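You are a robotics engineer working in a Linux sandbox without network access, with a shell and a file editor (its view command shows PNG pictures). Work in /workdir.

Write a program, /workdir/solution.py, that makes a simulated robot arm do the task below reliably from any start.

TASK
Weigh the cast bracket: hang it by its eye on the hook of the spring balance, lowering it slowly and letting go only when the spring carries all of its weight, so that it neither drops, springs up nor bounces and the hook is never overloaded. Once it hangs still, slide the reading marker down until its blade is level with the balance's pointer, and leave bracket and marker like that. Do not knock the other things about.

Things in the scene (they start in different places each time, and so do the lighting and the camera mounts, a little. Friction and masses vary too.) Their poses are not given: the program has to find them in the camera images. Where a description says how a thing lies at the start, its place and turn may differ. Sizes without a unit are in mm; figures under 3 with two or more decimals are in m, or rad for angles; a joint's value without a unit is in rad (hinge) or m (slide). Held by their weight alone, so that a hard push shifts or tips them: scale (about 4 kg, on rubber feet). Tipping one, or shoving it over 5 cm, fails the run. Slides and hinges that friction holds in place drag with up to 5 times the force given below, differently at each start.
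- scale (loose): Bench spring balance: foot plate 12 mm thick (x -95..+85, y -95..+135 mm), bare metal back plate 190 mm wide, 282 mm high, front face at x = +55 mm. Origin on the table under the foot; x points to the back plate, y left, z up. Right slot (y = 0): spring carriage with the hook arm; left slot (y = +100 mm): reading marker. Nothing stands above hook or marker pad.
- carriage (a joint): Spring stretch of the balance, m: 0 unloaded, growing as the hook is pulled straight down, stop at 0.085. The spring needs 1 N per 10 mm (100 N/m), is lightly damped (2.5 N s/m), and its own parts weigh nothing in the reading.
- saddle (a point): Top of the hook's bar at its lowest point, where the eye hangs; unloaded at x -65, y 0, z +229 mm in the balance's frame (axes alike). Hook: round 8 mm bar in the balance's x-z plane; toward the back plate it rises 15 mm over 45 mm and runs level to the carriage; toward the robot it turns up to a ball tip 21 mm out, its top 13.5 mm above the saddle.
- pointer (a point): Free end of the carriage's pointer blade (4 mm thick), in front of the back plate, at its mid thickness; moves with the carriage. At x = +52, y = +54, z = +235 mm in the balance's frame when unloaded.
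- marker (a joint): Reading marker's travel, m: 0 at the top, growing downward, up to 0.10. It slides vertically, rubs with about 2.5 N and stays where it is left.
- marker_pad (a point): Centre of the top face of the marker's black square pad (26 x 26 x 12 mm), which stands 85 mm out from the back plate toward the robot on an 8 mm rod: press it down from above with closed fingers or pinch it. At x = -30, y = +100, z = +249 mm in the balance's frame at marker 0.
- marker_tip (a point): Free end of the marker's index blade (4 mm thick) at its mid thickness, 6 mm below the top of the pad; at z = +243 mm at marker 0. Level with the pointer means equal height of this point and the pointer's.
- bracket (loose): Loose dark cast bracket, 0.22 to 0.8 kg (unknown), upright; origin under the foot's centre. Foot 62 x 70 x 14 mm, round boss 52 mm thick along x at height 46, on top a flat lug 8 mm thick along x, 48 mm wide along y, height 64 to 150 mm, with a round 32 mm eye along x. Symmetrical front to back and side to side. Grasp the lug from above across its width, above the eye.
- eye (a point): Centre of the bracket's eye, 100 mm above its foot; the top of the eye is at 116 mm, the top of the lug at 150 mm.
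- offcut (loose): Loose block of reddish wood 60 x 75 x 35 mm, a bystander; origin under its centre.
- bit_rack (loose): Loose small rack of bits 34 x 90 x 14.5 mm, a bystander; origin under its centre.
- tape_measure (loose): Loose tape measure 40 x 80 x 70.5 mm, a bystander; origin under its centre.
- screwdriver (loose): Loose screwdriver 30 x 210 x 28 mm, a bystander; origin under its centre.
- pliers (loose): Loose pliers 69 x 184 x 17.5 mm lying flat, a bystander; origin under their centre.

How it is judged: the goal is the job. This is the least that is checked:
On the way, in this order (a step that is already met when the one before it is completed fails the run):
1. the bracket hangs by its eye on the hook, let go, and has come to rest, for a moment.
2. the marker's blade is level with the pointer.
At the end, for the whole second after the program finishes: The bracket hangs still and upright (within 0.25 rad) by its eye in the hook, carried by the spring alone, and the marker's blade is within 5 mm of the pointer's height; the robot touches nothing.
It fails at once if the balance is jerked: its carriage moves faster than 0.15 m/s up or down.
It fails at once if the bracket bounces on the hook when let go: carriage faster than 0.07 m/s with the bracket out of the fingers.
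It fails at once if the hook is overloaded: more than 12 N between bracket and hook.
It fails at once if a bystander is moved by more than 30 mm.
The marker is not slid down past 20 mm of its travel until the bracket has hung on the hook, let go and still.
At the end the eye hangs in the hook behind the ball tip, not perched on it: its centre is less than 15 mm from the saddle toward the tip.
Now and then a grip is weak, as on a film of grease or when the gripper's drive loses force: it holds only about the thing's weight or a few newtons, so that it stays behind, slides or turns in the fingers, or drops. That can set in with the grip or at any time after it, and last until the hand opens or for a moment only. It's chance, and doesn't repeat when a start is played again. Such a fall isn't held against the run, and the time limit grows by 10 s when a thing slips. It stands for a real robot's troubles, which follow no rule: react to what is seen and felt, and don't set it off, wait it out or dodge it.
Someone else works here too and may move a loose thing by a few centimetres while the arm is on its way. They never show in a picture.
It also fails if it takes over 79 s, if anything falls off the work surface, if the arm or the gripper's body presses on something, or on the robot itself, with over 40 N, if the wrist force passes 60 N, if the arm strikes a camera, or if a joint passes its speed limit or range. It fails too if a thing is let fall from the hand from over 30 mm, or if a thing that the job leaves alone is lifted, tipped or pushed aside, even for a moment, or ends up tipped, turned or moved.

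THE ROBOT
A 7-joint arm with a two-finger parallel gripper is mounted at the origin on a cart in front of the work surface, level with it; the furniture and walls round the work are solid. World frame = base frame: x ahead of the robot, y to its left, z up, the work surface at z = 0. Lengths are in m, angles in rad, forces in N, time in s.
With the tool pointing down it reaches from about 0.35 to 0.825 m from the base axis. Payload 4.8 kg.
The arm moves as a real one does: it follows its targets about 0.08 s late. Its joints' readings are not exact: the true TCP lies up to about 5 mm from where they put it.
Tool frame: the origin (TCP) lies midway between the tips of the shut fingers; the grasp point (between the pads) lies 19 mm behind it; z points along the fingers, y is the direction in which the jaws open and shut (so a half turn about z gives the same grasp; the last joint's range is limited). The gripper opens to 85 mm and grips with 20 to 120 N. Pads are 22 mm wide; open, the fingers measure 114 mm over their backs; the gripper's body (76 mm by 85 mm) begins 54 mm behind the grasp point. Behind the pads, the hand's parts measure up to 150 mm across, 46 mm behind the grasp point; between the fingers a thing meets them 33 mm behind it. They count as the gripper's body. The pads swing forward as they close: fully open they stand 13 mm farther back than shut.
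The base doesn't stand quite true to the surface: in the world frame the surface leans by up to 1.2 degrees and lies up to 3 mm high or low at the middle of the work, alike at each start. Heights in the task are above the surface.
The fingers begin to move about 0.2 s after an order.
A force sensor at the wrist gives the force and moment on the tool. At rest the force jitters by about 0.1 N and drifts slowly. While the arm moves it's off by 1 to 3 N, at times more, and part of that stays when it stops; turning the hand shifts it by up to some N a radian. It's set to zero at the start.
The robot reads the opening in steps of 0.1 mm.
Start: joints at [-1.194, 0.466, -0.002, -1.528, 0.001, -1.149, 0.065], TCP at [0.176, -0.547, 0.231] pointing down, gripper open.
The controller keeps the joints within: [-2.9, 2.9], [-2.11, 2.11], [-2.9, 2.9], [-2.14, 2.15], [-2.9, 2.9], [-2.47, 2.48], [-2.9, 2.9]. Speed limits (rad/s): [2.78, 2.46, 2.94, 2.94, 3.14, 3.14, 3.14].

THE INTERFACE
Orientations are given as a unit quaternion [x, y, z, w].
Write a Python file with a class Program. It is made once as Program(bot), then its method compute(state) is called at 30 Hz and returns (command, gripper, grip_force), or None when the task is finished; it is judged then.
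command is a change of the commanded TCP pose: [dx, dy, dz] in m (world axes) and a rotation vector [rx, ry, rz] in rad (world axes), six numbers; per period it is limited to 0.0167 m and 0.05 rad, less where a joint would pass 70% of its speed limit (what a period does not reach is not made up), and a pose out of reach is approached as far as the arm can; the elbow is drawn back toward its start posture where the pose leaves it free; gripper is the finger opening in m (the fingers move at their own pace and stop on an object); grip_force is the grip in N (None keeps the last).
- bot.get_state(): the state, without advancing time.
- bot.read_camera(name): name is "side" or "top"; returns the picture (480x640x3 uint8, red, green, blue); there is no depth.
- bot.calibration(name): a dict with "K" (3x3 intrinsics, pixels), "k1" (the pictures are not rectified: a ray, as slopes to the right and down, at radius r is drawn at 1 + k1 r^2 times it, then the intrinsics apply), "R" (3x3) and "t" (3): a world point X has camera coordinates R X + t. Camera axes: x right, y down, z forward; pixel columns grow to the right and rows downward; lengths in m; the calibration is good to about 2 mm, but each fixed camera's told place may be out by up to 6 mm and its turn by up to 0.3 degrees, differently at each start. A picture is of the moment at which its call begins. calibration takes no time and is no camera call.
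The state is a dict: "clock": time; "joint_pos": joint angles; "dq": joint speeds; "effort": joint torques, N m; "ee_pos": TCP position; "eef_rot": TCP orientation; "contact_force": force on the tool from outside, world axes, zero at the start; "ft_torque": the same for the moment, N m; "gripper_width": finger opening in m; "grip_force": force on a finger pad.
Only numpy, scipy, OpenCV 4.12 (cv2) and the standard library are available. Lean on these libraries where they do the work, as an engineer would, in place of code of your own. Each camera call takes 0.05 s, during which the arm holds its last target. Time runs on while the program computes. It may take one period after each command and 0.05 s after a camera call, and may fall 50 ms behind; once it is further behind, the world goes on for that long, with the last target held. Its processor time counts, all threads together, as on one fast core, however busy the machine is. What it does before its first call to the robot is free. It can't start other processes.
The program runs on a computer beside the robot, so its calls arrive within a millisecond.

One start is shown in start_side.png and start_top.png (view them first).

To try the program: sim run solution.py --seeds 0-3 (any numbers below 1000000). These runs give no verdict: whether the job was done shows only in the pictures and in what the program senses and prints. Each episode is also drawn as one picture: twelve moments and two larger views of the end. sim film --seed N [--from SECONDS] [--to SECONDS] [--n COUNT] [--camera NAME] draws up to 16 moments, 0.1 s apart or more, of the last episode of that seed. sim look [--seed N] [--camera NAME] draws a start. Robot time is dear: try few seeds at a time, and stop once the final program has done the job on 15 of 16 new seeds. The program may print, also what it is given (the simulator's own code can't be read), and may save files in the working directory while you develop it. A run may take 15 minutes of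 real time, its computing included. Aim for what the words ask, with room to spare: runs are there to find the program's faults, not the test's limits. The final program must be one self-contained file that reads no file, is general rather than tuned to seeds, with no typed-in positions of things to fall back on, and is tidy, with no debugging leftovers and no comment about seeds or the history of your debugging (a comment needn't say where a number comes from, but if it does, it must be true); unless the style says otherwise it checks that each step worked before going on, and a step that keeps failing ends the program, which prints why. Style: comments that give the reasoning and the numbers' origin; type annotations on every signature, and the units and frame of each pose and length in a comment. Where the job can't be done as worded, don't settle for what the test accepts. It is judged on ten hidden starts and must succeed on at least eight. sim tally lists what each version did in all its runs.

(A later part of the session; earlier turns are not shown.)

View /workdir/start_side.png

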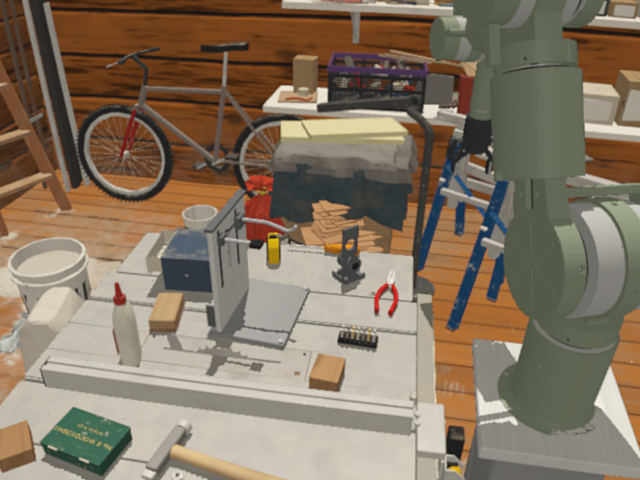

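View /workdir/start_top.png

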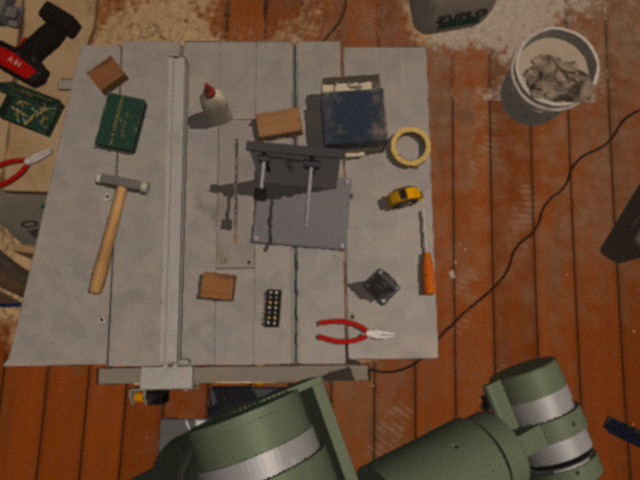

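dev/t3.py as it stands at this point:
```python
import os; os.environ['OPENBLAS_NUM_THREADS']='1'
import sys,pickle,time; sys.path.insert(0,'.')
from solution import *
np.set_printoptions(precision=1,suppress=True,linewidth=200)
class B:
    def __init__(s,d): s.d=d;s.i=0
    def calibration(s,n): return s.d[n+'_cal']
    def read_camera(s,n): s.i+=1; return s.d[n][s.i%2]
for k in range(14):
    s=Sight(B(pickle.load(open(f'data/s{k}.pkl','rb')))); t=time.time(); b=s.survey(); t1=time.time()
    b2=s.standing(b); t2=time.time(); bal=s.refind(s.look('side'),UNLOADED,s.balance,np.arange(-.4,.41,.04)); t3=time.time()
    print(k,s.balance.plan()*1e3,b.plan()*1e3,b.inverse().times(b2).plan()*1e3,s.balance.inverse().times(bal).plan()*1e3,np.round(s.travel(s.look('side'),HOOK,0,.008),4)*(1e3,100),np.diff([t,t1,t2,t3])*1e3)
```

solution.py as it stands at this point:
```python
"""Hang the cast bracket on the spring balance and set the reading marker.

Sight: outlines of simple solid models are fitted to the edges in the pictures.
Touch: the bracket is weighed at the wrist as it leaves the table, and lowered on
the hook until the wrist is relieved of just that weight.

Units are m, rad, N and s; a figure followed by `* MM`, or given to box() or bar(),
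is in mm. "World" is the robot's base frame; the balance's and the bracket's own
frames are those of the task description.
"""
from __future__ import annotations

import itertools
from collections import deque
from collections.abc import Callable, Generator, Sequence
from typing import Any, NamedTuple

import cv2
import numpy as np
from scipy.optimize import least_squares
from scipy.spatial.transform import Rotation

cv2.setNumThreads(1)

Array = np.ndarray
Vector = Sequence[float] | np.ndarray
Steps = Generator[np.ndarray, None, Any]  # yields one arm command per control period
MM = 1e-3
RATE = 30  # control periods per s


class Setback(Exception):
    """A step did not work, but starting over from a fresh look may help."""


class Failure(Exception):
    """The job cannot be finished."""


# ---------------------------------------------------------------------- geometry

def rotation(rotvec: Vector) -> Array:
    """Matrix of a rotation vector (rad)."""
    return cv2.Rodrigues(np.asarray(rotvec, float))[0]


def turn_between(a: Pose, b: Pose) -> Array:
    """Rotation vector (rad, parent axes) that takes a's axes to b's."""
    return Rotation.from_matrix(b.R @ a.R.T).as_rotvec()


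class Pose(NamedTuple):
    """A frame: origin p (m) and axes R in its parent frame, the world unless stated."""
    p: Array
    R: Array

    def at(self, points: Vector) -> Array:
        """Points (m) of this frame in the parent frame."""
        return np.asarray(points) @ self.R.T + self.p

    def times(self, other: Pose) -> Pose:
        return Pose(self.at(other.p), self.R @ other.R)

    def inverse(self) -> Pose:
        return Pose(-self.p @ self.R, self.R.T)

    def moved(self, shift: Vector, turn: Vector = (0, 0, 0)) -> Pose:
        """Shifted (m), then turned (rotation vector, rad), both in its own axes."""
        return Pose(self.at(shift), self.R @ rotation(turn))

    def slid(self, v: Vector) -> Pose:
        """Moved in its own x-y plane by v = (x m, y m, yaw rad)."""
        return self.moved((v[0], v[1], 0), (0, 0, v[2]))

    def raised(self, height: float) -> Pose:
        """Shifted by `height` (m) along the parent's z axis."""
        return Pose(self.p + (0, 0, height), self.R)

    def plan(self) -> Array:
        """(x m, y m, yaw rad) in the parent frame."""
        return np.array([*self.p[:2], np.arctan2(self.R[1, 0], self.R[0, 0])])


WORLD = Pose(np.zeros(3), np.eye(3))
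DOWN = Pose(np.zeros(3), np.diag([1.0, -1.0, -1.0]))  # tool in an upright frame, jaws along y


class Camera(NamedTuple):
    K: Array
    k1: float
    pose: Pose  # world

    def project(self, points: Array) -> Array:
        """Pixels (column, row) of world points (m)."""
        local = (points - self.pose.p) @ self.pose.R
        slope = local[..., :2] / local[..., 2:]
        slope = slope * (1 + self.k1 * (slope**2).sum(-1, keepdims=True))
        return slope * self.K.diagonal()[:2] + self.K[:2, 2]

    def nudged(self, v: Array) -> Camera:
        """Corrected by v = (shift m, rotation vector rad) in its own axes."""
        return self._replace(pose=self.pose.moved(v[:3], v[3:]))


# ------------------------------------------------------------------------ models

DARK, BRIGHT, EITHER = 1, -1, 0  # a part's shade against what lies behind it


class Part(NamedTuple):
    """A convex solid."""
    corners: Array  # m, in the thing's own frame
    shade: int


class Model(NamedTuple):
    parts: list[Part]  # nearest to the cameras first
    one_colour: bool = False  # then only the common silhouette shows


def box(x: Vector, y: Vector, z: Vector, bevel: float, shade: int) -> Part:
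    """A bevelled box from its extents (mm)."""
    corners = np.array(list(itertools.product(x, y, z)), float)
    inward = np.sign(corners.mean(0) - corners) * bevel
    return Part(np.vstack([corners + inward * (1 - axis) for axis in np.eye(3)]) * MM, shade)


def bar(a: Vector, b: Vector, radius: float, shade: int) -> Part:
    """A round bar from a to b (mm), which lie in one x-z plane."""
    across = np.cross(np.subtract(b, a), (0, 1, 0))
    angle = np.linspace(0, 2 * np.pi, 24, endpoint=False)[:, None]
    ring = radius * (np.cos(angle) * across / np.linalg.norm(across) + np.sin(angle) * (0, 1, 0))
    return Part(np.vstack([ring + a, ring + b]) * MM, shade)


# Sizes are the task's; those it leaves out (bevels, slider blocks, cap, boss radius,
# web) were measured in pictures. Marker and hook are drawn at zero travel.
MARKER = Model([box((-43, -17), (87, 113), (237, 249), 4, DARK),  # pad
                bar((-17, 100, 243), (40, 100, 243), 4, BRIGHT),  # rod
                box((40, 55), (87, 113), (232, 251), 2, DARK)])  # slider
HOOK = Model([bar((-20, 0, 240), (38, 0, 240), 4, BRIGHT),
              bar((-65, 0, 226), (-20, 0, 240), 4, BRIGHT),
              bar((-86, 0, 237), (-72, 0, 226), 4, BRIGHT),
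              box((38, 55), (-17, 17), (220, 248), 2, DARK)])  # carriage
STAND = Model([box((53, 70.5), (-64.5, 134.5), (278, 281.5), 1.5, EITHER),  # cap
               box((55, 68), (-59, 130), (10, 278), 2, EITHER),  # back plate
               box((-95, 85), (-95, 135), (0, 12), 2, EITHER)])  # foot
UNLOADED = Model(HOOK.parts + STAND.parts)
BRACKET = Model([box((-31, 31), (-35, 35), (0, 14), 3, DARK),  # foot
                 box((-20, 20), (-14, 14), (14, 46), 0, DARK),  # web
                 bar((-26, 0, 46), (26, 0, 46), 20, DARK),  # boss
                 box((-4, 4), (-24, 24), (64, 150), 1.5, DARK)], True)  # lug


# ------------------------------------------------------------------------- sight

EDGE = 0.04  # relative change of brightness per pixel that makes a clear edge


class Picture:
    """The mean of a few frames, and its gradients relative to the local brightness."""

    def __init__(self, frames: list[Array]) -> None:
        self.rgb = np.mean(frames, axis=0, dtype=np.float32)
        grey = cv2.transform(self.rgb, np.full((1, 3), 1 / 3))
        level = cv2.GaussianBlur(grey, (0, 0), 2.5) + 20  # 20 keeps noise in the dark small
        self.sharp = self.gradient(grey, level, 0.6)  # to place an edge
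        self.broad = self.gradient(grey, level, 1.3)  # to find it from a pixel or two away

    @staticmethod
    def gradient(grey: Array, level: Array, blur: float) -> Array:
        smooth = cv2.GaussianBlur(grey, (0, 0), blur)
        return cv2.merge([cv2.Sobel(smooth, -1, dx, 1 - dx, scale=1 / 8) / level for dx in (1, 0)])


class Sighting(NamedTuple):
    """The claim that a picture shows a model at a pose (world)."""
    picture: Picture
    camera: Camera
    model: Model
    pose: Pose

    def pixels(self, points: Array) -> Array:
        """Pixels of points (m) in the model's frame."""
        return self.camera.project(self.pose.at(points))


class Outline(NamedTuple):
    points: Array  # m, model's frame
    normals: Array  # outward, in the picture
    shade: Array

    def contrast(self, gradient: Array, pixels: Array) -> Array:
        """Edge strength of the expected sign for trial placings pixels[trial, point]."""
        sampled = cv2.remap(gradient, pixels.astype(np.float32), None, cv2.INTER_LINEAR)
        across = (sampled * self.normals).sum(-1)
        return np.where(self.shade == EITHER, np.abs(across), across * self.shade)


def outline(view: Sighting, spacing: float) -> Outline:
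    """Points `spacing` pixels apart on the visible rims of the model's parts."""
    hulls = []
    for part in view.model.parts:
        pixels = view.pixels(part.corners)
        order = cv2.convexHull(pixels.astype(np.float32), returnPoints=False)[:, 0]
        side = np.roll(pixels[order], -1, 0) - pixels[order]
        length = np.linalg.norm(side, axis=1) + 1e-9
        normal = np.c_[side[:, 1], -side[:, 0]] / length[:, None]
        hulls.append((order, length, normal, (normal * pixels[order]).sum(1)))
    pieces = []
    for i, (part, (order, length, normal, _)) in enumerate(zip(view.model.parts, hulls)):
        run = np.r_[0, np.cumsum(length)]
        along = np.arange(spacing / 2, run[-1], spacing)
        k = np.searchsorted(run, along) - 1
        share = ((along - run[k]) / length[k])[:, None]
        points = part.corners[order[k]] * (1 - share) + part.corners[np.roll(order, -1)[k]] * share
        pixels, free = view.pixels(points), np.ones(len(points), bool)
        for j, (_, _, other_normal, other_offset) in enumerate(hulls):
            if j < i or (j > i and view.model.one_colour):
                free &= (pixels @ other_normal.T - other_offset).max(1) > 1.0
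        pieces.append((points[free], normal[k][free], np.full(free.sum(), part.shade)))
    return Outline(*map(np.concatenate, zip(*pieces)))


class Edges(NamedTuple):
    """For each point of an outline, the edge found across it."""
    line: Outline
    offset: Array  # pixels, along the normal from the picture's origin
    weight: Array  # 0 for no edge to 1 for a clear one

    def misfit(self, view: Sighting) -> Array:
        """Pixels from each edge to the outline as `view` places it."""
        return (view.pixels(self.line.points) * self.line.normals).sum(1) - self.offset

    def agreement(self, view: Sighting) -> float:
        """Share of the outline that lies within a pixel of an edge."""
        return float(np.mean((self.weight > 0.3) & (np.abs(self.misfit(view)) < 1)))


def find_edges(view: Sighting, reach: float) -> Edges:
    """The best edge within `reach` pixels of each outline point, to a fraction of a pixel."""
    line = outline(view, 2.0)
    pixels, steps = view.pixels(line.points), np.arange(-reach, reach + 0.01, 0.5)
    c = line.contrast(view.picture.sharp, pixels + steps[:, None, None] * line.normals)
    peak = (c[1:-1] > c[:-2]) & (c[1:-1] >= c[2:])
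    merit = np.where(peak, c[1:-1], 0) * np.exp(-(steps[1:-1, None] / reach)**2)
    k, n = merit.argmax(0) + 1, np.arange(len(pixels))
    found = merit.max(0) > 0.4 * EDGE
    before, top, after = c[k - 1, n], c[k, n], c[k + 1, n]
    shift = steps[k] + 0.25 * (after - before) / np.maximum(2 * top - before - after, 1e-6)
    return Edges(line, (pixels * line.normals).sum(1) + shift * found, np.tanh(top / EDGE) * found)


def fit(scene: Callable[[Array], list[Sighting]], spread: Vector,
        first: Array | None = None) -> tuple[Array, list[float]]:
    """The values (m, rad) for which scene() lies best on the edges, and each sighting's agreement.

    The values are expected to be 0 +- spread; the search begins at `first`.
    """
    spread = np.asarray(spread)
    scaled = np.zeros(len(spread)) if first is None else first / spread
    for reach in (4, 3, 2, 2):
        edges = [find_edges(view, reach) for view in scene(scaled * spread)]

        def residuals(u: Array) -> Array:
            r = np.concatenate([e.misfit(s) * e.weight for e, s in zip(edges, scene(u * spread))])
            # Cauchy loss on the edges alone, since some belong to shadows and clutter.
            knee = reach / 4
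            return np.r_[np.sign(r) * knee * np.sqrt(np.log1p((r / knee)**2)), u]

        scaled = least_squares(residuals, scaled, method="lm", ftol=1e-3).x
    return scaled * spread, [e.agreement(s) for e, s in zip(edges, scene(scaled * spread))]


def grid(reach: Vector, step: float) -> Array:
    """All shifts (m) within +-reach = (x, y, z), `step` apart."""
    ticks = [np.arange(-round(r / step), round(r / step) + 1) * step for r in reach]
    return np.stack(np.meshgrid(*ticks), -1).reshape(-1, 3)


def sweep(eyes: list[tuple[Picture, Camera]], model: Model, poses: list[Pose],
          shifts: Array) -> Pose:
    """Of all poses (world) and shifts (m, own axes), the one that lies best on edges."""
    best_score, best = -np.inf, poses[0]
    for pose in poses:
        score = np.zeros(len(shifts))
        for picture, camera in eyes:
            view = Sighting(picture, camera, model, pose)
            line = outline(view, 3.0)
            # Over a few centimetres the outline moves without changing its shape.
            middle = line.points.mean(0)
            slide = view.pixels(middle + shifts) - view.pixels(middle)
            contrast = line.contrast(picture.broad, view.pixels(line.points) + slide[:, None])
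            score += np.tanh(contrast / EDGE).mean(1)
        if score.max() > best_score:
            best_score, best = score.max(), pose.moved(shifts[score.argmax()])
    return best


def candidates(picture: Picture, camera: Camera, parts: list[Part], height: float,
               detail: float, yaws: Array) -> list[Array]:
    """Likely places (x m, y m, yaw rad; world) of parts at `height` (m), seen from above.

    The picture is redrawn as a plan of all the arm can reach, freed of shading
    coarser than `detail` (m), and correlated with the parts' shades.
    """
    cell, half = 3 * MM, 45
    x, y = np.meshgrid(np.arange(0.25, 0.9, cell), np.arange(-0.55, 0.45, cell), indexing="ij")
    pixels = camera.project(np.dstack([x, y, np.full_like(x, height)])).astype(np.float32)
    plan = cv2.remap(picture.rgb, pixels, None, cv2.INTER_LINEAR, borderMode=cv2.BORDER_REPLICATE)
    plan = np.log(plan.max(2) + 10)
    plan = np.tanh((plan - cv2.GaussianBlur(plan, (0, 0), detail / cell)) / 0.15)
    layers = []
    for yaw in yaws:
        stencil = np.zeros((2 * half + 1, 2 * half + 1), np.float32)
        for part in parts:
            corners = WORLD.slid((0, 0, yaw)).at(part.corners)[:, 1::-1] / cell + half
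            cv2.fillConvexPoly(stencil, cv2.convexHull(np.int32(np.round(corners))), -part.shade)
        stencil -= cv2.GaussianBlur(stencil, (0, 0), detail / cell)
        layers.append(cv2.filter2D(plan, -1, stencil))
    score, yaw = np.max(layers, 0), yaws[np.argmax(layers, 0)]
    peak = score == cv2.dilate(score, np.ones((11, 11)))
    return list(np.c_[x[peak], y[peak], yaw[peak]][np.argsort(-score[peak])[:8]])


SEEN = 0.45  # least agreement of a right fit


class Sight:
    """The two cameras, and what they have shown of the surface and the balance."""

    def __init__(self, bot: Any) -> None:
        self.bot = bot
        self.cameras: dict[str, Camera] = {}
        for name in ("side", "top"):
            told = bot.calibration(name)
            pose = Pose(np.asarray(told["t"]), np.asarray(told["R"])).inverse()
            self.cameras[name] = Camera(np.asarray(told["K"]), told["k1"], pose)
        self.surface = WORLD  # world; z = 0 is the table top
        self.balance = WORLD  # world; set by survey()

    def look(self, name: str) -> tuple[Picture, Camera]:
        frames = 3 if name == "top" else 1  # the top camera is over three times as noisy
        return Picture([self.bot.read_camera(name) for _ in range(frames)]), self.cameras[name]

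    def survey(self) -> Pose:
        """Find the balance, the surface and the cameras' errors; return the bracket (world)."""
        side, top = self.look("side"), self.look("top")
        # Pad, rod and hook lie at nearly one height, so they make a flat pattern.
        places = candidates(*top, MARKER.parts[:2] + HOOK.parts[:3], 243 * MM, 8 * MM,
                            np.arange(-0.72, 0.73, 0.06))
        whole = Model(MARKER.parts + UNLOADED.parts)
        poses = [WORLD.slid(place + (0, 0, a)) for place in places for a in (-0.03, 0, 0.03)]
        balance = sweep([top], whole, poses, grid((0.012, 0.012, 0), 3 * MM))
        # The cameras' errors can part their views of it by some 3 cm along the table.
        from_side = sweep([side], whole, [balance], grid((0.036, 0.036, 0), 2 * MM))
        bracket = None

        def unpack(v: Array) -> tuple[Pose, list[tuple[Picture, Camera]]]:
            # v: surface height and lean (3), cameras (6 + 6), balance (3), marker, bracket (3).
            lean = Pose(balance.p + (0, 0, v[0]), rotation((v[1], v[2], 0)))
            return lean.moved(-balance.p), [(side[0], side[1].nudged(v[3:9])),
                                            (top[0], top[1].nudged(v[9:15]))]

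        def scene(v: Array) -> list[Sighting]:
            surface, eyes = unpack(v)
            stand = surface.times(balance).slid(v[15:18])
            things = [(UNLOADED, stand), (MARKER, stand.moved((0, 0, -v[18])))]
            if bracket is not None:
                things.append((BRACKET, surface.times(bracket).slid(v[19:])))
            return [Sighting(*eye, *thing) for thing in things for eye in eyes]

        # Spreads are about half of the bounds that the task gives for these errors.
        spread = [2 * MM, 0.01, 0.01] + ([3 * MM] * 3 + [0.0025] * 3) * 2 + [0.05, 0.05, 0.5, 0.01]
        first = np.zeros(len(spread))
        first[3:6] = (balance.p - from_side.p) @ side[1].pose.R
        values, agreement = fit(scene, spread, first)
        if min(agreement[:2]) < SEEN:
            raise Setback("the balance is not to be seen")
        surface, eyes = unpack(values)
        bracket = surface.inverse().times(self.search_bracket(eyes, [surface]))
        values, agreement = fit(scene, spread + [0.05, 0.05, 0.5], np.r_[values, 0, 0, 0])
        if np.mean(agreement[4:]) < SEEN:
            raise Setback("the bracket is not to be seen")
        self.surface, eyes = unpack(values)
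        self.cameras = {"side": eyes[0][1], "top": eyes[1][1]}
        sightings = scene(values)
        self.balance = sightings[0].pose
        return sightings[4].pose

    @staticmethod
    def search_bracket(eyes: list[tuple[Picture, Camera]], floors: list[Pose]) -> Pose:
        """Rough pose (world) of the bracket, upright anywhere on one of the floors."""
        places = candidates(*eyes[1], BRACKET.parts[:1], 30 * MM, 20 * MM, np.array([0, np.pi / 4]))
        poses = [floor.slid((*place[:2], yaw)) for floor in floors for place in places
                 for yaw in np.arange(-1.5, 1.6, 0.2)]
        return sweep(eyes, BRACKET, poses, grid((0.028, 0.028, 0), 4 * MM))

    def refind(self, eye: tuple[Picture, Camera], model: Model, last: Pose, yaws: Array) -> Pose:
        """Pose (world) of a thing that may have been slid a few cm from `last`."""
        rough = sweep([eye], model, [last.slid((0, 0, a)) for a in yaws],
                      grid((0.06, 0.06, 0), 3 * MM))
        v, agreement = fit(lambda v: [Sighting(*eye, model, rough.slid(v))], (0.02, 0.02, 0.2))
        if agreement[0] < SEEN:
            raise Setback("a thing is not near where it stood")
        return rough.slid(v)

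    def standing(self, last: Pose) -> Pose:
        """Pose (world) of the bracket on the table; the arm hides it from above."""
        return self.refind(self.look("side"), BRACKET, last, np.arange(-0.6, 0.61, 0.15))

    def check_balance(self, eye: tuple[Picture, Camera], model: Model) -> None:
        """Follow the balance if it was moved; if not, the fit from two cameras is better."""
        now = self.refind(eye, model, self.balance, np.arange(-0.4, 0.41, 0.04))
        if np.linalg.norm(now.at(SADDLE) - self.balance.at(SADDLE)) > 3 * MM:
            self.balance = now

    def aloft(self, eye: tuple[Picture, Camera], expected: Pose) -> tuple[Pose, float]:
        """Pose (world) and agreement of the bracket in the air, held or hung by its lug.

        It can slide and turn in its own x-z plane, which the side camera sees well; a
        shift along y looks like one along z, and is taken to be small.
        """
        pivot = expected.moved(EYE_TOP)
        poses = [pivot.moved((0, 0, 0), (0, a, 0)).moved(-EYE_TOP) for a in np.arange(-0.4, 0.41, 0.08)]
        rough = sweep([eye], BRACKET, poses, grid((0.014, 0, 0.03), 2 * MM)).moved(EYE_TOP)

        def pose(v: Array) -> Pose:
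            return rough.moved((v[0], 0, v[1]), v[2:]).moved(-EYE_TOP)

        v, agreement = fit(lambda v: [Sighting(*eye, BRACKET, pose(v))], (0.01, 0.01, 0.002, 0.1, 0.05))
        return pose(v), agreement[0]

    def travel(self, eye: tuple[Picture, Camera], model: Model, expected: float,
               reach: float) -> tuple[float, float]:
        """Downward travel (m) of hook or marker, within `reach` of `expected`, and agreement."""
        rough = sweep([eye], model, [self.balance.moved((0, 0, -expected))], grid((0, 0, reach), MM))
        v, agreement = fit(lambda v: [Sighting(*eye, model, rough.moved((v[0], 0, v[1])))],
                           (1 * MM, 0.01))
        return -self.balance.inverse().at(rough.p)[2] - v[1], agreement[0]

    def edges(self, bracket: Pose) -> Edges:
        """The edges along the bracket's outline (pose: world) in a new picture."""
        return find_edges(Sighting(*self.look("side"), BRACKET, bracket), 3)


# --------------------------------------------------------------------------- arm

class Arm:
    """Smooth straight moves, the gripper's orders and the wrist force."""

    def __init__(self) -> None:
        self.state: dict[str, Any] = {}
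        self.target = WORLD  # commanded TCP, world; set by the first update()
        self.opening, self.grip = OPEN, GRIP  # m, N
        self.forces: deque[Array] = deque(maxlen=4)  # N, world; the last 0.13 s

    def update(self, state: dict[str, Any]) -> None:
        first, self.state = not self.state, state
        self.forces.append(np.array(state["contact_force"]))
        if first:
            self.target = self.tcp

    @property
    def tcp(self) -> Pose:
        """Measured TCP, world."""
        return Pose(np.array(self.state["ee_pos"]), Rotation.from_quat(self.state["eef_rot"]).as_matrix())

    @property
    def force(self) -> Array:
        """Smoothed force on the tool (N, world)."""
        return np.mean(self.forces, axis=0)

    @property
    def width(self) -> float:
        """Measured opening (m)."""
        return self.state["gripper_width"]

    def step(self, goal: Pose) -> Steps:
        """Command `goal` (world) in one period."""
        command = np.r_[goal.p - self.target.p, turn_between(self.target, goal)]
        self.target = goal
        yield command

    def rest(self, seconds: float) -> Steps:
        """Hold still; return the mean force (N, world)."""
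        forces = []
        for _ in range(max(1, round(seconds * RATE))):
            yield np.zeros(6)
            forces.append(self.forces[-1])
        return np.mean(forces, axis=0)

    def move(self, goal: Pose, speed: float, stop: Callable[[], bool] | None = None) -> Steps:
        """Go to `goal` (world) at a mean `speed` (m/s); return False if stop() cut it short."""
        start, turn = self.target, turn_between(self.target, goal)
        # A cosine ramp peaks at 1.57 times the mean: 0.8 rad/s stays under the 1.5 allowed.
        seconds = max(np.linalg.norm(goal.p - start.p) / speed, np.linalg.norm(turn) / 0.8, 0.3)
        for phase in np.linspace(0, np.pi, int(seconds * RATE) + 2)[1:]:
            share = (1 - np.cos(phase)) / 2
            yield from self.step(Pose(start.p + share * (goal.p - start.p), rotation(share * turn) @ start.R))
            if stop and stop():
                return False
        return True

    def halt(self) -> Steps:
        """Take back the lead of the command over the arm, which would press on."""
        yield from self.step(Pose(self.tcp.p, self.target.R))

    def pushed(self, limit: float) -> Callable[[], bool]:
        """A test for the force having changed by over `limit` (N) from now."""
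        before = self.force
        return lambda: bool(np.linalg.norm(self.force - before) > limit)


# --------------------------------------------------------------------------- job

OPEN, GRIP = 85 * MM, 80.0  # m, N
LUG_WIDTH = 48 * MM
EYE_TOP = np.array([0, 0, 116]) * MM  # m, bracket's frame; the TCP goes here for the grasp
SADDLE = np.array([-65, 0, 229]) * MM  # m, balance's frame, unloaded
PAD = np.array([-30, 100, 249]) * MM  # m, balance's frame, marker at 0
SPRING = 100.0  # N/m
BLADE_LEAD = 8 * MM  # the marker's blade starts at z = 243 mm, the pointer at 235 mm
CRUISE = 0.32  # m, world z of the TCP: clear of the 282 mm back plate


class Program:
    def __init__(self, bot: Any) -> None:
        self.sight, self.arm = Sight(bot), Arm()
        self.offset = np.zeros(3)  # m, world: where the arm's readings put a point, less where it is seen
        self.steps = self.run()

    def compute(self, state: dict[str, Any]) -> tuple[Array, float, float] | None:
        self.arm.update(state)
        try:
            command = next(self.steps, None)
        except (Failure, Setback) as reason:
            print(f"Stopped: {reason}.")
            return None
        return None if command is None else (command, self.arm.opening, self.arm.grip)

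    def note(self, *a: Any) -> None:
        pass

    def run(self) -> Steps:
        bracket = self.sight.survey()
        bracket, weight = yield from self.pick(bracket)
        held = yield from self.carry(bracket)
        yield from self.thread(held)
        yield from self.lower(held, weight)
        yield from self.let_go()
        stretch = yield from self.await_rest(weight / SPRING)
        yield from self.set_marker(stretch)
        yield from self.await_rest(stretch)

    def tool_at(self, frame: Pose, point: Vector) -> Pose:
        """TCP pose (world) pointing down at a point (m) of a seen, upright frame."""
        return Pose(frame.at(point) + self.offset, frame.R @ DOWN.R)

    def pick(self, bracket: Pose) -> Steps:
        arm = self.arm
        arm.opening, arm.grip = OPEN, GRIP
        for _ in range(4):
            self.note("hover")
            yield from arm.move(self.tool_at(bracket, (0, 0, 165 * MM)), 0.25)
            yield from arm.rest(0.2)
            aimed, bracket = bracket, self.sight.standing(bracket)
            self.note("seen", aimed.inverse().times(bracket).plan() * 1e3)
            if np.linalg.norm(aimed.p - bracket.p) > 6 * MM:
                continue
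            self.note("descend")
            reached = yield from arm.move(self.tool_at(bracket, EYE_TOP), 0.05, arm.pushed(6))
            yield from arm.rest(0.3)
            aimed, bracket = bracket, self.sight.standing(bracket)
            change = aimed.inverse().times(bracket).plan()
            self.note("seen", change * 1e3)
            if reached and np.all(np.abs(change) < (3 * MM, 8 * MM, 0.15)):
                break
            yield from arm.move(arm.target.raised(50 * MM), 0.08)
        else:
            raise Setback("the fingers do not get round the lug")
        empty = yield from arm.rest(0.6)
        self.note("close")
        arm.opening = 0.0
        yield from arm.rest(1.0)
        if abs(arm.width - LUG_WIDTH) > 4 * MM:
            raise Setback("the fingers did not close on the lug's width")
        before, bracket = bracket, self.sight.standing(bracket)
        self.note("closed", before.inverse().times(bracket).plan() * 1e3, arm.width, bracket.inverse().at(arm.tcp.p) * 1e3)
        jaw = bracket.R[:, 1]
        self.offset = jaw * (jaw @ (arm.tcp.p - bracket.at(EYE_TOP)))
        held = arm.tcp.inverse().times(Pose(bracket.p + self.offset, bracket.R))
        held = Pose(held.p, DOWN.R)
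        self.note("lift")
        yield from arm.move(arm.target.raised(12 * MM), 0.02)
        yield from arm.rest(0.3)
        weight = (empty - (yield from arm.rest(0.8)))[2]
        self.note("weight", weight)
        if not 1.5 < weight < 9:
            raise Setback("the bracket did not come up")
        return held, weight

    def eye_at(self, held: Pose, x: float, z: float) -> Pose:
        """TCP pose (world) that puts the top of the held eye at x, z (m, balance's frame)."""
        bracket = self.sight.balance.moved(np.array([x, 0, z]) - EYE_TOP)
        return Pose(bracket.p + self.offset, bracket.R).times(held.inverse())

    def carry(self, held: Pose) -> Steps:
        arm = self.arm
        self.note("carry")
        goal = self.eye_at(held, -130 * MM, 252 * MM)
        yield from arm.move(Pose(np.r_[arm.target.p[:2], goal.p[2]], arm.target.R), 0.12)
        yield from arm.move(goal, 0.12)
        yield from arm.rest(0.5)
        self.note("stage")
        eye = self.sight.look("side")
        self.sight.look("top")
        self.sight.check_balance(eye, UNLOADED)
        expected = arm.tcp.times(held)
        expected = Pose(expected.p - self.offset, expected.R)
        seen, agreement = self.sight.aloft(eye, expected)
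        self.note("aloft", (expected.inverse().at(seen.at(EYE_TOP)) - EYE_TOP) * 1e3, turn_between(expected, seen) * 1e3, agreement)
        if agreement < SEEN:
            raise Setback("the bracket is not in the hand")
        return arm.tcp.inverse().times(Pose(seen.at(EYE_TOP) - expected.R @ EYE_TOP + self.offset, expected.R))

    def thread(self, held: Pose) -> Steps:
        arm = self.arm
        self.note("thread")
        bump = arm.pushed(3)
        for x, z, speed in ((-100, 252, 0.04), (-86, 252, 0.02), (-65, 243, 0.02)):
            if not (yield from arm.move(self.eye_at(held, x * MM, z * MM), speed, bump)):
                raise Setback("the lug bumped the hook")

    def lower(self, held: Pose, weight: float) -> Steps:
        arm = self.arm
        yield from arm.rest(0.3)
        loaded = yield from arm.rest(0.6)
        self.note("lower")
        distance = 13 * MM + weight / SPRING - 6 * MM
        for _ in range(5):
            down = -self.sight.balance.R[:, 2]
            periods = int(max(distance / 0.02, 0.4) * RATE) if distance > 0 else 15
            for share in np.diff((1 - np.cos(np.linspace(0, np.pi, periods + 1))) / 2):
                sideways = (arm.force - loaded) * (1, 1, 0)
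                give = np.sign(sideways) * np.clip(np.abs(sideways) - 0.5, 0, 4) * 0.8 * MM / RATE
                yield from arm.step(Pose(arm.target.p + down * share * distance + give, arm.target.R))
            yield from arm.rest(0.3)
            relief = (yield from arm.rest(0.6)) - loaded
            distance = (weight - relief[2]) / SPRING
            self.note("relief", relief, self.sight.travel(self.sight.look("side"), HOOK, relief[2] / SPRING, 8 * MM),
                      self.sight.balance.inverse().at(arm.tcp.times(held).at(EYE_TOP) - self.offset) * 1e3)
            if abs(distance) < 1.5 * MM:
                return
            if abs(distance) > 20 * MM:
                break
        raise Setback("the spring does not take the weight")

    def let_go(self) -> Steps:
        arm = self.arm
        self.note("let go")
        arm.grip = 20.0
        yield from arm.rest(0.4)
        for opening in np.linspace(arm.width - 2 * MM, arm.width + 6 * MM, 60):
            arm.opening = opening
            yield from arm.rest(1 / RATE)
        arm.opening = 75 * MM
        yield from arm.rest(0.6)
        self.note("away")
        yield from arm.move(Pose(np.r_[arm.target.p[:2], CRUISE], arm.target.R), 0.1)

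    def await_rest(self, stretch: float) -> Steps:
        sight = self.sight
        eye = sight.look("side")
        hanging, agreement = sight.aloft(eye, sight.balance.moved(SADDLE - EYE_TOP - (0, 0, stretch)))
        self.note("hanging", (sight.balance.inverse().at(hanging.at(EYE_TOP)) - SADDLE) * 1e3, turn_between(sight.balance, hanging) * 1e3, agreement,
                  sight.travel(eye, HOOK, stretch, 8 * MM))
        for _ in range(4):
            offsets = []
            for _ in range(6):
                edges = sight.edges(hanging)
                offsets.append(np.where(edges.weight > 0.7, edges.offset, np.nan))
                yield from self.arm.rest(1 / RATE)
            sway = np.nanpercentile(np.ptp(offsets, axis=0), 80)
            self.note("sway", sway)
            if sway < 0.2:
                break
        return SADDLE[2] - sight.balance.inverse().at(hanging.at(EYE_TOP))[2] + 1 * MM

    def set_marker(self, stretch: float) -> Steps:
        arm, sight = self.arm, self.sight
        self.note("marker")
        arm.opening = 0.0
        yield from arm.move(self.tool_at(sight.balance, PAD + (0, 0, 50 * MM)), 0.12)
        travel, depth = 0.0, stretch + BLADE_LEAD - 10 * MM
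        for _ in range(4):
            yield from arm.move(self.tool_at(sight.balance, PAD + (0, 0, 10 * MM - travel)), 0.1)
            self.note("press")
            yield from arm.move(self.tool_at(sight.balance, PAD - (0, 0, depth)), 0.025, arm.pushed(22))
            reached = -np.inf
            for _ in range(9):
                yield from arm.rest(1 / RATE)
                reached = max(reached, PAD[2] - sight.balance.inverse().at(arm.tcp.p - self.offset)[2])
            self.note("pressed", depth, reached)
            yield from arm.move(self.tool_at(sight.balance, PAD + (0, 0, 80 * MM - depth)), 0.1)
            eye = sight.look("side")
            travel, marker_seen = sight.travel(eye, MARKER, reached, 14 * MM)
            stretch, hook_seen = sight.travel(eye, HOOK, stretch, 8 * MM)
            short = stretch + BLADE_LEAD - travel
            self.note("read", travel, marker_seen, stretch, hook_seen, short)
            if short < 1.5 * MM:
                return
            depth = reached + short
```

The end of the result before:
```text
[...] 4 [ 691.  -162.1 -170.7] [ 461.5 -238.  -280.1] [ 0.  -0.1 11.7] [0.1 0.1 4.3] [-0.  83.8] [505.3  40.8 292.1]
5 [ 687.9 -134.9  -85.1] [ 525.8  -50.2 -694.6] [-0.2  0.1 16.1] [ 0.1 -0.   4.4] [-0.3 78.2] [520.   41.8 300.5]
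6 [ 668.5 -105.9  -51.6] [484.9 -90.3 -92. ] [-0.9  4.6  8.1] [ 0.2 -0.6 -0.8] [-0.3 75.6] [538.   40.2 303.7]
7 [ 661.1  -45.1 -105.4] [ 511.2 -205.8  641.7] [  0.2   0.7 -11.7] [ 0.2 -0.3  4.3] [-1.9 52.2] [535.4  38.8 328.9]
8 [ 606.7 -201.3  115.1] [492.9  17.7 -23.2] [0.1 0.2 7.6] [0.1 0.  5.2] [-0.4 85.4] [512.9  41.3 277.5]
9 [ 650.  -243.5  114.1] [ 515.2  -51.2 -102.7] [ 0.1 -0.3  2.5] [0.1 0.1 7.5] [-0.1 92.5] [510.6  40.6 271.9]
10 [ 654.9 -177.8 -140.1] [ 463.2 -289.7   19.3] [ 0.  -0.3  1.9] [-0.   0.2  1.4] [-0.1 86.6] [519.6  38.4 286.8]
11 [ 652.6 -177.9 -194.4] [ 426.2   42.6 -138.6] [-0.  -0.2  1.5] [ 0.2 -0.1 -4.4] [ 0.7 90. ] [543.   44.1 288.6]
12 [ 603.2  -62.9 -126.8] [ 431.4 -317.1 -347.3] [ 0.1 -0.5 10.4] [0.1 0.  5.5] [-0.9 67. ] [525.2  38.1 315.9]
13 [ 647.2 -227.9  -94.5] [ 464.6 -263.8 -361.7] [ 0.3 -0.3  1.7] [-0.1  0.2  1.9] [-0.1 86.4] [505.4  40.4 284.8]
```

```bash
cd /workdir; python3 - <<'E'
s=open('solution.py').read()
s=s.replace('''        from_side = sweep([side], whole, [balance], grid((0.036, 0.036, 0), 2 * MM))
''','''        leaning = [balance.moved((0, 0, 0), (0, lean, 0)) for lean in (-0.014, 0, 0.014)]
        from_side = sweep([side], UNLOADED, leaning, grid((0.024, 0.036, 0), 2 * MM))
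''')
s=s.replace("balance (3), marker, bracket (3).","balance (3), bracket (3).")
s=s.replace('''            stand = surface.times(balance).slid(v[15:18])
            things = [(UNLOADED, stand), (MARKER, stand.moved((0, 0, -v[18])))]
''','''            things = [(UNLOADED, surface.times(balance).slid(v[15:18]))]
''').replace("v[19:]","v[18:]").replace("[0.05, 0.05, 0.5, 0.01]","[0.05, 0.05, 0.5]").replace("agreement[4:]","agreement[2:]").replace("sightings[4]","sightings[2]")
s=s.replace("        first[3:6] =","        first[1:3] = turn_between(balance, from_side)[:2]\n        first[3:6] =")
s=s.replace("self.balance = sightings[0].pose\n","self.balance = sightings[0].pose\n        self.dbg=values,agreement\n")
open('solution.py','w').write(s)
E
echo "    print('      ',s.dbg[0][:15]*1e3,np.array(s.dbg[1])*100)" >> dev/t3.py; python3 dev/t3.py
```

```text
0 [ 685.1 -123.7 -196.3] [ 515.7 -298.9  221. ] [ 0.1 -0.7 -0.2] [-0.   0.1  2.2] [-0.  81.9] [529.8  38.5 315.2]
       [ 1.2 -0.2 18.3 -2.2 -3.3  1.   3.   0.3 -0.2 -2.1  3.4  4.5 -0.8 -2.4 -1.8] [81.6 81.  78.5 88.9]
1 [671.9 -56.6 181.3] [ 444.9 -154.   369.3] [ 0.   0.2 -7.8] [ 0.  -0.   1.2] [-1.5 60. ] [528.3  40.3 325.4]
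       [ 2.7  7.1 16.5 -0.7  2.1  1.6 -1.   0.9 -1.3 -0.1  1.1  3.2  1.1 -0.4 -0.6] [76.9 85.  96.5 95.7]
2 [ 660.8 -210.2 -164.9] [ 444.7 -134.3 -352.5] [ 0.1  0.1 -6. ] [0.1 0.2 3.9] [-0.1 82.5] [524.   41.3 297.9]
       [ 0.5 12.3  9.6 -0.  -3.   1.1  2.1  1.2 -0.2 -2.4  1.   3.1  0.5 -1.1 -1.2] [82.5 82.  91.  83.3]
3 [ 648.2 -109.2   35.5] [ 485.5 -200.5 -154.3] [-0.3  0.6 11.8] [ 0.1 -0.1  1.1] [-0.4 82. ] [506.6  40.9 314.2]
       [ 3.8  3.4 12.9 -0.3  2.2  5.2 -1.   0.7 -1.  -3.   1.5  3.7 -0.2 -3.5 -0.2] [ 87.5  82.3  98.8 100. ]
4 [ 690.7 -162.  -170.6] [ 461.2 -237.9 -280.1] [ 0.  -0.1 11.7] [0.1 0.1 4. ] [ 0.  83.8] [507.8  39.5 306. ]
       [ 1.   7.6 13.7  1.4 -1.1  0.3  1.3  2.6  1.3 -1.2 -0.6  3.1  0.8 -1.  -1.8] [78.  83.  92.9 97.8]
5 [ 687.7 -134.7  -84.2] [ 525.7  -50.1 -694.7] [-0.2  0.2 15.9] [ 0.1 -0.   3.5] [-0.3 78.2] [514.   43.1 317.7]
       [ 1.6  5.1  7.5 -0.1  0.4  2.  -0.   1.8  0.4 -1.4  0.8  2.2 -0.  -1.6 -1.8] [82.8 87.3 83.7 98. ]
6 [ 668.3 -106.3  -51.8] [484.6 -90.6 -91.7] [-0.9  4.8  7.5] [ 0.1 -0.5 -0.7] [-0.3 75.6] [530.6  41.4 317.4]
       [ 1.  -1.7  7.1  0.8 -0.6 -3.9  2.1 -0.2 -2.5  2.7 -0.6  5.   2.   1.2  2.4] [79.9 80.7 78.7 66.7]
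7 [ 660.7  -44.9 -103.9] [ 510.9 -205.7  642. ] [  0.1   0.6 -12.4] [ 0.1 -0.1  3. ] [-1.5 52.2] [559.7  40.7 339.7]
       [ 3.2  4.   9.   0.3  0.6  3.6 -0.   0.8  0.  -2.9  1.   4.7 -0.9 -2.1 -0.5] [ 71.4  79.6  97.7 100. ]
8 [ 606.5 -201.3  115.5] [492.8  17.7 -23.3] [0.1 0.3 7.5] [0.1 0.  4.7] [-0.3 85.4] [504.8  42.6 296.6]
       [ 3.3  5.8 14.8 -0.6  3.1  3.3 -2.2  0.3  0.6 -1.   1.4  2.8 -0.8 -1.4 -1. ] [ 83.9  92.5  96.8 100. ]
9 [ 649.9 -243.3  114.6] [ 515.1  -51.2 -102.8] [ 0.1 -0.3  2.8] [0.1 0.1 7. ] [-0.1 92.5] [495.3  42.2 279.8]
       [ 0.6  6.9 19.  -1.4 -3.2  0.8  3.8  1.   0.4 -2.   2.5  3.2 -0.7 -3.  -1.9] [ 75.5  86.   94.6 100. ]
10 [ 654.8 -177.6 -139.6] [ 463.  -289.6   19.2] [-0.  -0.3  2.1] [-0.1  0.2  0.8] [-0.1 86.6] [492.5  39.8 301.3]
       [ 1.5 10.7 13.2  0.1 -1.6  3.1  1.1  1.1  0.5 -3.4  1.1  2.9 -0.3 -2.3 -1.2] [85.2 85.7 94.9 88.4]
11 [ 649.9 -171.1 -193.6] [ 425.5   47.8 -126.6] [ 0.3 -1.  -0.9] [-0.2  0.3  0.6] [ 0.  89.9] [528.1  46.  305.4]
       [ 0.3  3.5 11.1  4.8  2.7 -0.3 -0.2  2.4  1.5  0.6 -5.2 -0.6  2.7 -0.8  1.2] [75.9 79.8 81.8 88.7]
12 [ 609.8  -76.8 -129.6] [ 433.5 -328.4 -344.4] [-0.8  0.8  9.5] [ 0.3 -0.4  5.5] [ 0.1 61.4] [534.   40.9 337.5]
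       [-0.3 -0.2 12.5  0.2 -0.8 -5.3  0.7  0.4 -1.6  3.9 -0.5  3.   2.7  3.5  0.8] [73.  81.2 86.4 61.9]
13 [ 646.9 -227.7  -95.2] [ 464.3 -263.6 -361.5] [ 0.2 -0.3  2.4] [-0.1  0.1  2.2] [-0.2 86.4] [503.5  42.2 301.9]
       [ 3.2  7.1 13.5 -2.1  1.2  3.7 -0.3 -0.4  0.5 -1.9  3.1  3.9 -2.4 -2.5 -1.4] [ 84.8  90.   82.9 100. ]
```

```bash
cd /workdir; python3 - <<'E'
s=open('solution.py').read()
a=s.index("def sweep("); b=s.index("def candidates(")
s=s[:a]+'''def scores(view: Sighting, shifts: Array) -> Array:
    """How well (-1 to 1) the outline lies on edges after each shift (m, world)."""
    line = outline(view, 3.0)
    # Over a few centimetres the outline moves without changing its shape.
    middle = view.pose.at(line.points.mean(0))
    slide = view.camera.project(middle + shifts) - view.camera.project(middle)
    contrast = line.contrast(view.picture.broad, view.pixels(line.points) + slide[:, None])
    return np.tanh(contrast / EDGE).mean(1)


def sweep(eye: Eye, model: Model, poses: list[Pose], shifts: Array) -> list[tuple[float, Pose]]:
    """Each pose (world) after its best shift (m, own axes), with its score; the best first."""
    found = []
    for pose in poses:
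        score = scores(Sighting(*eye, model, pose), shifts @ pose.R.T)
        found.append((float(score.max()), pose.moved(shifts[score.argmax()])))
    return sorted(found, key=lambda item: -item[0])


'''+s[b:]
s=s.replace('class Sighting(NamedTuple):','Eye = tuple[Picture, Camera]\n\n\nclass Sighting(NamedTuple):')
a=s.index("    def survey("); b=s.index("    def refind(")
s=s[:a]+'''    def survey(self) -> Pose:
        """Find the balance, the surface and the cameras' errors; return the bracket (world)."""
        side, top = self.look("side"), self.look("top")
        # Pad, rod and hook lie at nearly one height, so they make a flat pattern.
        places = candidates(*top, MARKER.parts[:2] + HOOK.parts[:3], 243 * MM, 8 * MM,
                            np.arange(-0.72, 0.73, 0.06))
        poses = [WORLD.slid(place + (0, 0, a)) for place in places for a in (-0.03, 0, 0.03)]
        balance = sweep(top, Model(MARKER.parts + UNLOADED.parts), poses,
                        grid((0.012, 0.012, 0), 3 * MM))[0][1]

        # The cameras' errors can part their views by some 3 cm along the table. The gap is
        # common to both things, and the side view also tells the bracket from look-alikes.
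        gaps = grid((0.024, 0.036, 0), 2 * MM)
        balance_score = scores(Sighting(*side, UNLOADED, balance), gaps)
        trials = [(score + balance_score + scores(Sighting(*side, BRACKET, pose), gaps), pose)
                  for score, pose in self.bracket_candidates(top, [WORLD])]
        total, bracket = max(trials, key=lambda trial: trial[0].max())

        def unpack(v: Array) -> tuple[Pose, list[Eye]]:
            # v: surface height and lean (3), cameras (6 + 6), balance (3), bracket (3).
            lean = Pose(balance.p + (0, 0, v[0]), rotation((v[1], v[2], 0)))
            return lean.moved(-balance.p), [(side[0], side[1].nudged(v[3:9])),
                                            (top[0], top[1].nudged(v[9:15]))]

        def scene(v: Array) -> list[Sighting]:
            surface, eyes = unpack(v)
            things = [(UNLOADED, surface.times(balance).slid(v[15:18])),
                      (BRACKET, surface.times(bracket).slid(v[18:]))]
            return [Sighting(*eye, *thing) for thing in things for eye in eyes]

        # The surface's and cameras' spreads are about half of the task's bounds for them.
        spread = [2 * MM, 0.01, 0.01] + ([3 * MM] * 3 + [0.0025] * 3) * 2 + [0.05, 0.05, 0.5] * 2
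        first = np.zeros(len(spread))
        first[3:6] = -gaps[total.argmax()] @ side[1].pose.R
        values, agreement = fit(scene, spread, first)
        self.dbg=values,agreement
        if min(np.mean(agreement[:2]), np.mean(agreement[2:])) < SEEN:
            raise Setback("the balance and the upright bracket are not both to be seen")
        self.surface, eyes = unpack(values)
        self.cameras = {"side": eyes[0][1], "top": eyes[1][1]}
        sightings = scene(values)
        self.balance = sightings[0].pose
        return sightings[2].pose

    @staticmethod
    def bracket_candidates(top: Eye, floors: list[Pose]) -> list[tuple[float, Pose]]:
        """Scores and poses (world) of what looks from above like the bracket on one of the floors."""
        places = candidates(*top, BRACKET.parts[:1], 30 * MM, 20 * MM, np.array([0, np.pi / 4]))
        poses = [floor.slid((*place[:2], yaw)) for floor in floors for place in places
                 for yaw in np.arange(-1.5, 1.6, 0.15)]
        return sweep(top, BRACKET, poses, grid((0.024, 0.024, 0), 3 * MM))[:16]

'''+s[b:]
s=s.replace("tuple[Picture, Camera]","Eye").replace("Eye = Eye","Eye = tuple[Picture, Camera]")
s=s.replace("sweep([eye],","sweep(eye,").replace("grid((0.06, 0.06, 0), 3 * MM))","grid((0.06, 0.06, 0), 3 * MM))[0][1]").replace("2 * MM)).moved(EYE_TOP)","2 * MM))[0][1].moved(EYE_TOP)").replace("grid((0, 0, reach), MM))","grid((0, 0, reach), MM))[0][1]")
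open('solution.py','w').write(s)
E
python3 dev/t3.py
```

```text
0 [ 685.  -123.7 -196.3] [ 515.7 -299.   220.3] [ 0.1 -0.7  0.8] [-0.   0.1  2.2] [-0.  81.9] [470.3  44.4 391.2]
       [ 1.2 -0.3 17.9 -2.2 -3.3  1.   3.   0.3 -0.1 -2.1  3.3  4.6 -0.9 -2.4 -1.8] [81.4 81.  78.8 88.6]
1 [671.9 -56.6 181.4] [ 445.  -154.   369.2] [ 0.   0.1 -8.1] [ 0.  -0.   1.2] [-1.5 61.1] [464.2  48.5 419.5]
       [ 2.7  7.2 16.4 -0.6  2.1  1.6 -1.   0.9 -1.3 -0.1  1.1  3.2  1.1 -0.4 -0.6] [77.2 85.3 97.7 95.7]
2 [ 660.8 -210.2 -164.8] [ 444.6 -134.3 -354. ] [ 0.1  0.1 -4.6] [0.1 0.2 3.8] [-0.1 82.5] [468.6  46.4 377.6]
       [ 0.6 12.3  9.8 -0.1 -3.1  1.1  2.1  1.3 -0.2 -2.4  1.1  3.3  0.5 -1.1 -1.3] [82.  82.2 92.1 85.7]
3 [ 648.2 -109.2   35.5] [ 485.5 -200.5 -154.3] [-0.3  0.6 11.6] [ 0.1 -0.1  1.1] [-0.4 82. ] [447.6  48.5 408.4]
       [ 3.8  3.5 12.9 -0.3  2.2  5.2 -1.   0.7 -1.  -3.   1.5  3.7 -0.2 -3.5 -0.2] [ 87.5  82.5  98.8 100. ]
4 [ 690.7 -162.  -170.6] [ 461.2 -237.9 -280.1] [-0.  -0.1 11.8] [0.1 0.1 3.9] [ 0.  83.8] [449.1  42.4 393. ]
       [ 1.   7.7 13.7  1.4 -1.1  0.3  1.3  2.6  1.3 -1.1 -0.6  3.1  0.8 -1.  -1.8] [78.2 83.  94.  97.8]
5 [ 687.7 -134.7  -84.2] [ 525.7  -50.1 -695. ] [-0.2  0.2 16.1] [ 0.1 -0.   3.6] [-0.3 78.2] [440.9  51.3 398.3]
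       [ 1.6  5.1  7.5 -0.1  0.4  2.  -0.   1.8  0.4 -1.4  0.8  2.2 -0.  -1.6 -1.8] [82.5 87.  83.7 98. ]
6 [ 669.7 -104.8  -51.1] [486.3 -89.2 -98.1] [-1.   4.6 14.2] [ 0.2 -0.6 -1.2] [-0.2 73.6] [451.   42.7 376.5]
       [-0.2 -3.   4.3  0.4  0.4 -2.6  1.3 -1.1 -2.   2.3 -0.7  0.8  1.5  0.5  2.6] [78.1 80.3 77.5 93.2]
7 [ 660.7  -44.9 -103.9] [ 510.9 -205.6  641.4] [  0.2   0.6 -12.2] [ 0.2 -0.1  3. ] [-1.5 52.2] [458.   44.7 420.1]
       [ 3.2  3.9  9.1  0.3  0.6  3.6 -0.   0.7  0.  -2.9  1.   4.7 -0.9 -2.1 -0.5] [ 71.6  79.4  96.5 100. ]
8 [ 606.5 -201.3  115.5] [492.8  17.7 -23.3] [0.1 0.3 7.3] [0.1 0.  4.7] [-0.3 85.4] [432.4  45.  347.2]
       [ 3.3  5.8 14.8 -0.6  3.1  3.3 -2.2  0.3  0.6 -1.   1.4  2.8 -0.9 -1.4 -1. ] [ 83.9  92.5  96.8 100. ]
9 [ 649.9 -243.4  114.5] [ 515.1  -51.2 -103. ] [ 0.1 -0.3  3.2] [0.1 0.1 7.2] [-0.1 92.5] [437.2  49.6 366.2]
       [ 0.6  6.9 18.8 -1.4 -3.2  0.8  3.8  1.   0.4 -2.   2.5  3.2 -0.7 -3.  -1.9] [ 75.2  86.   94.6 100. ]
10 [ 654.8 -177.6 -139.5] [ 463.  -289.6   18.9] [-0.  -0.3  2.4] [-0.1  0.2  0.7] [-0.1 86.6] [422.4  39.3 360.1]
       [ 1.5 10.6 13.2  0.2 -1.6  3.1  1.1  1.1  0.5 -3.4  1.1  2.9 -0.3 -2.3 -1.2] [85.2 85.4 94.9 88.4]
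11 [ 652.9 -178.1 -196.1] [ 426.4   42.5 -138.4] [-0.  -0.1  0.9] [ 0.1 -0.2 -2.5] [ 0.5 90. ] [436.8  50.2 376.9]
       [-1.9 -3.3  9.8  4.4  1.9 -3.4 -0.8  2.7  2.   2.8 -5.7 -3.2  3.6  1.9  0.3] [79.6 78.4 82.8 90.4]
12 [ 603.1  -62.9 -126.5] [ 431.3 -317.  -349. ] [ 0.1 -0.5 12.1] [ 0.1 -0.   5.2] [-0.9 67. ] [480.7  42.2 414.1]
       [ 2.2  5.7 15.2 -0.7  1.6  3.3 -1.   2.1  0.5 -1.7  1.3  1.6  0.4 -1.8 -2.6] [ 74.   83.   87.3 100. ]
13 [ 647.  -227.7  -95.2] [ 464.4 -263.7 -361.8] [ 0.2 -0.3  1.4] [-0.1  0.1  2.2] [-0.2 86.4] [436.3  47.  375.6]
       [ 3.2  7.1 13.3 -2.1  1.2  3.7 -0.3 -0.4  0.5 -1.9  3.1  3.9 -2.4 -2.5 -1.4] [ 85.1  90.1  81.7 100. ]
```

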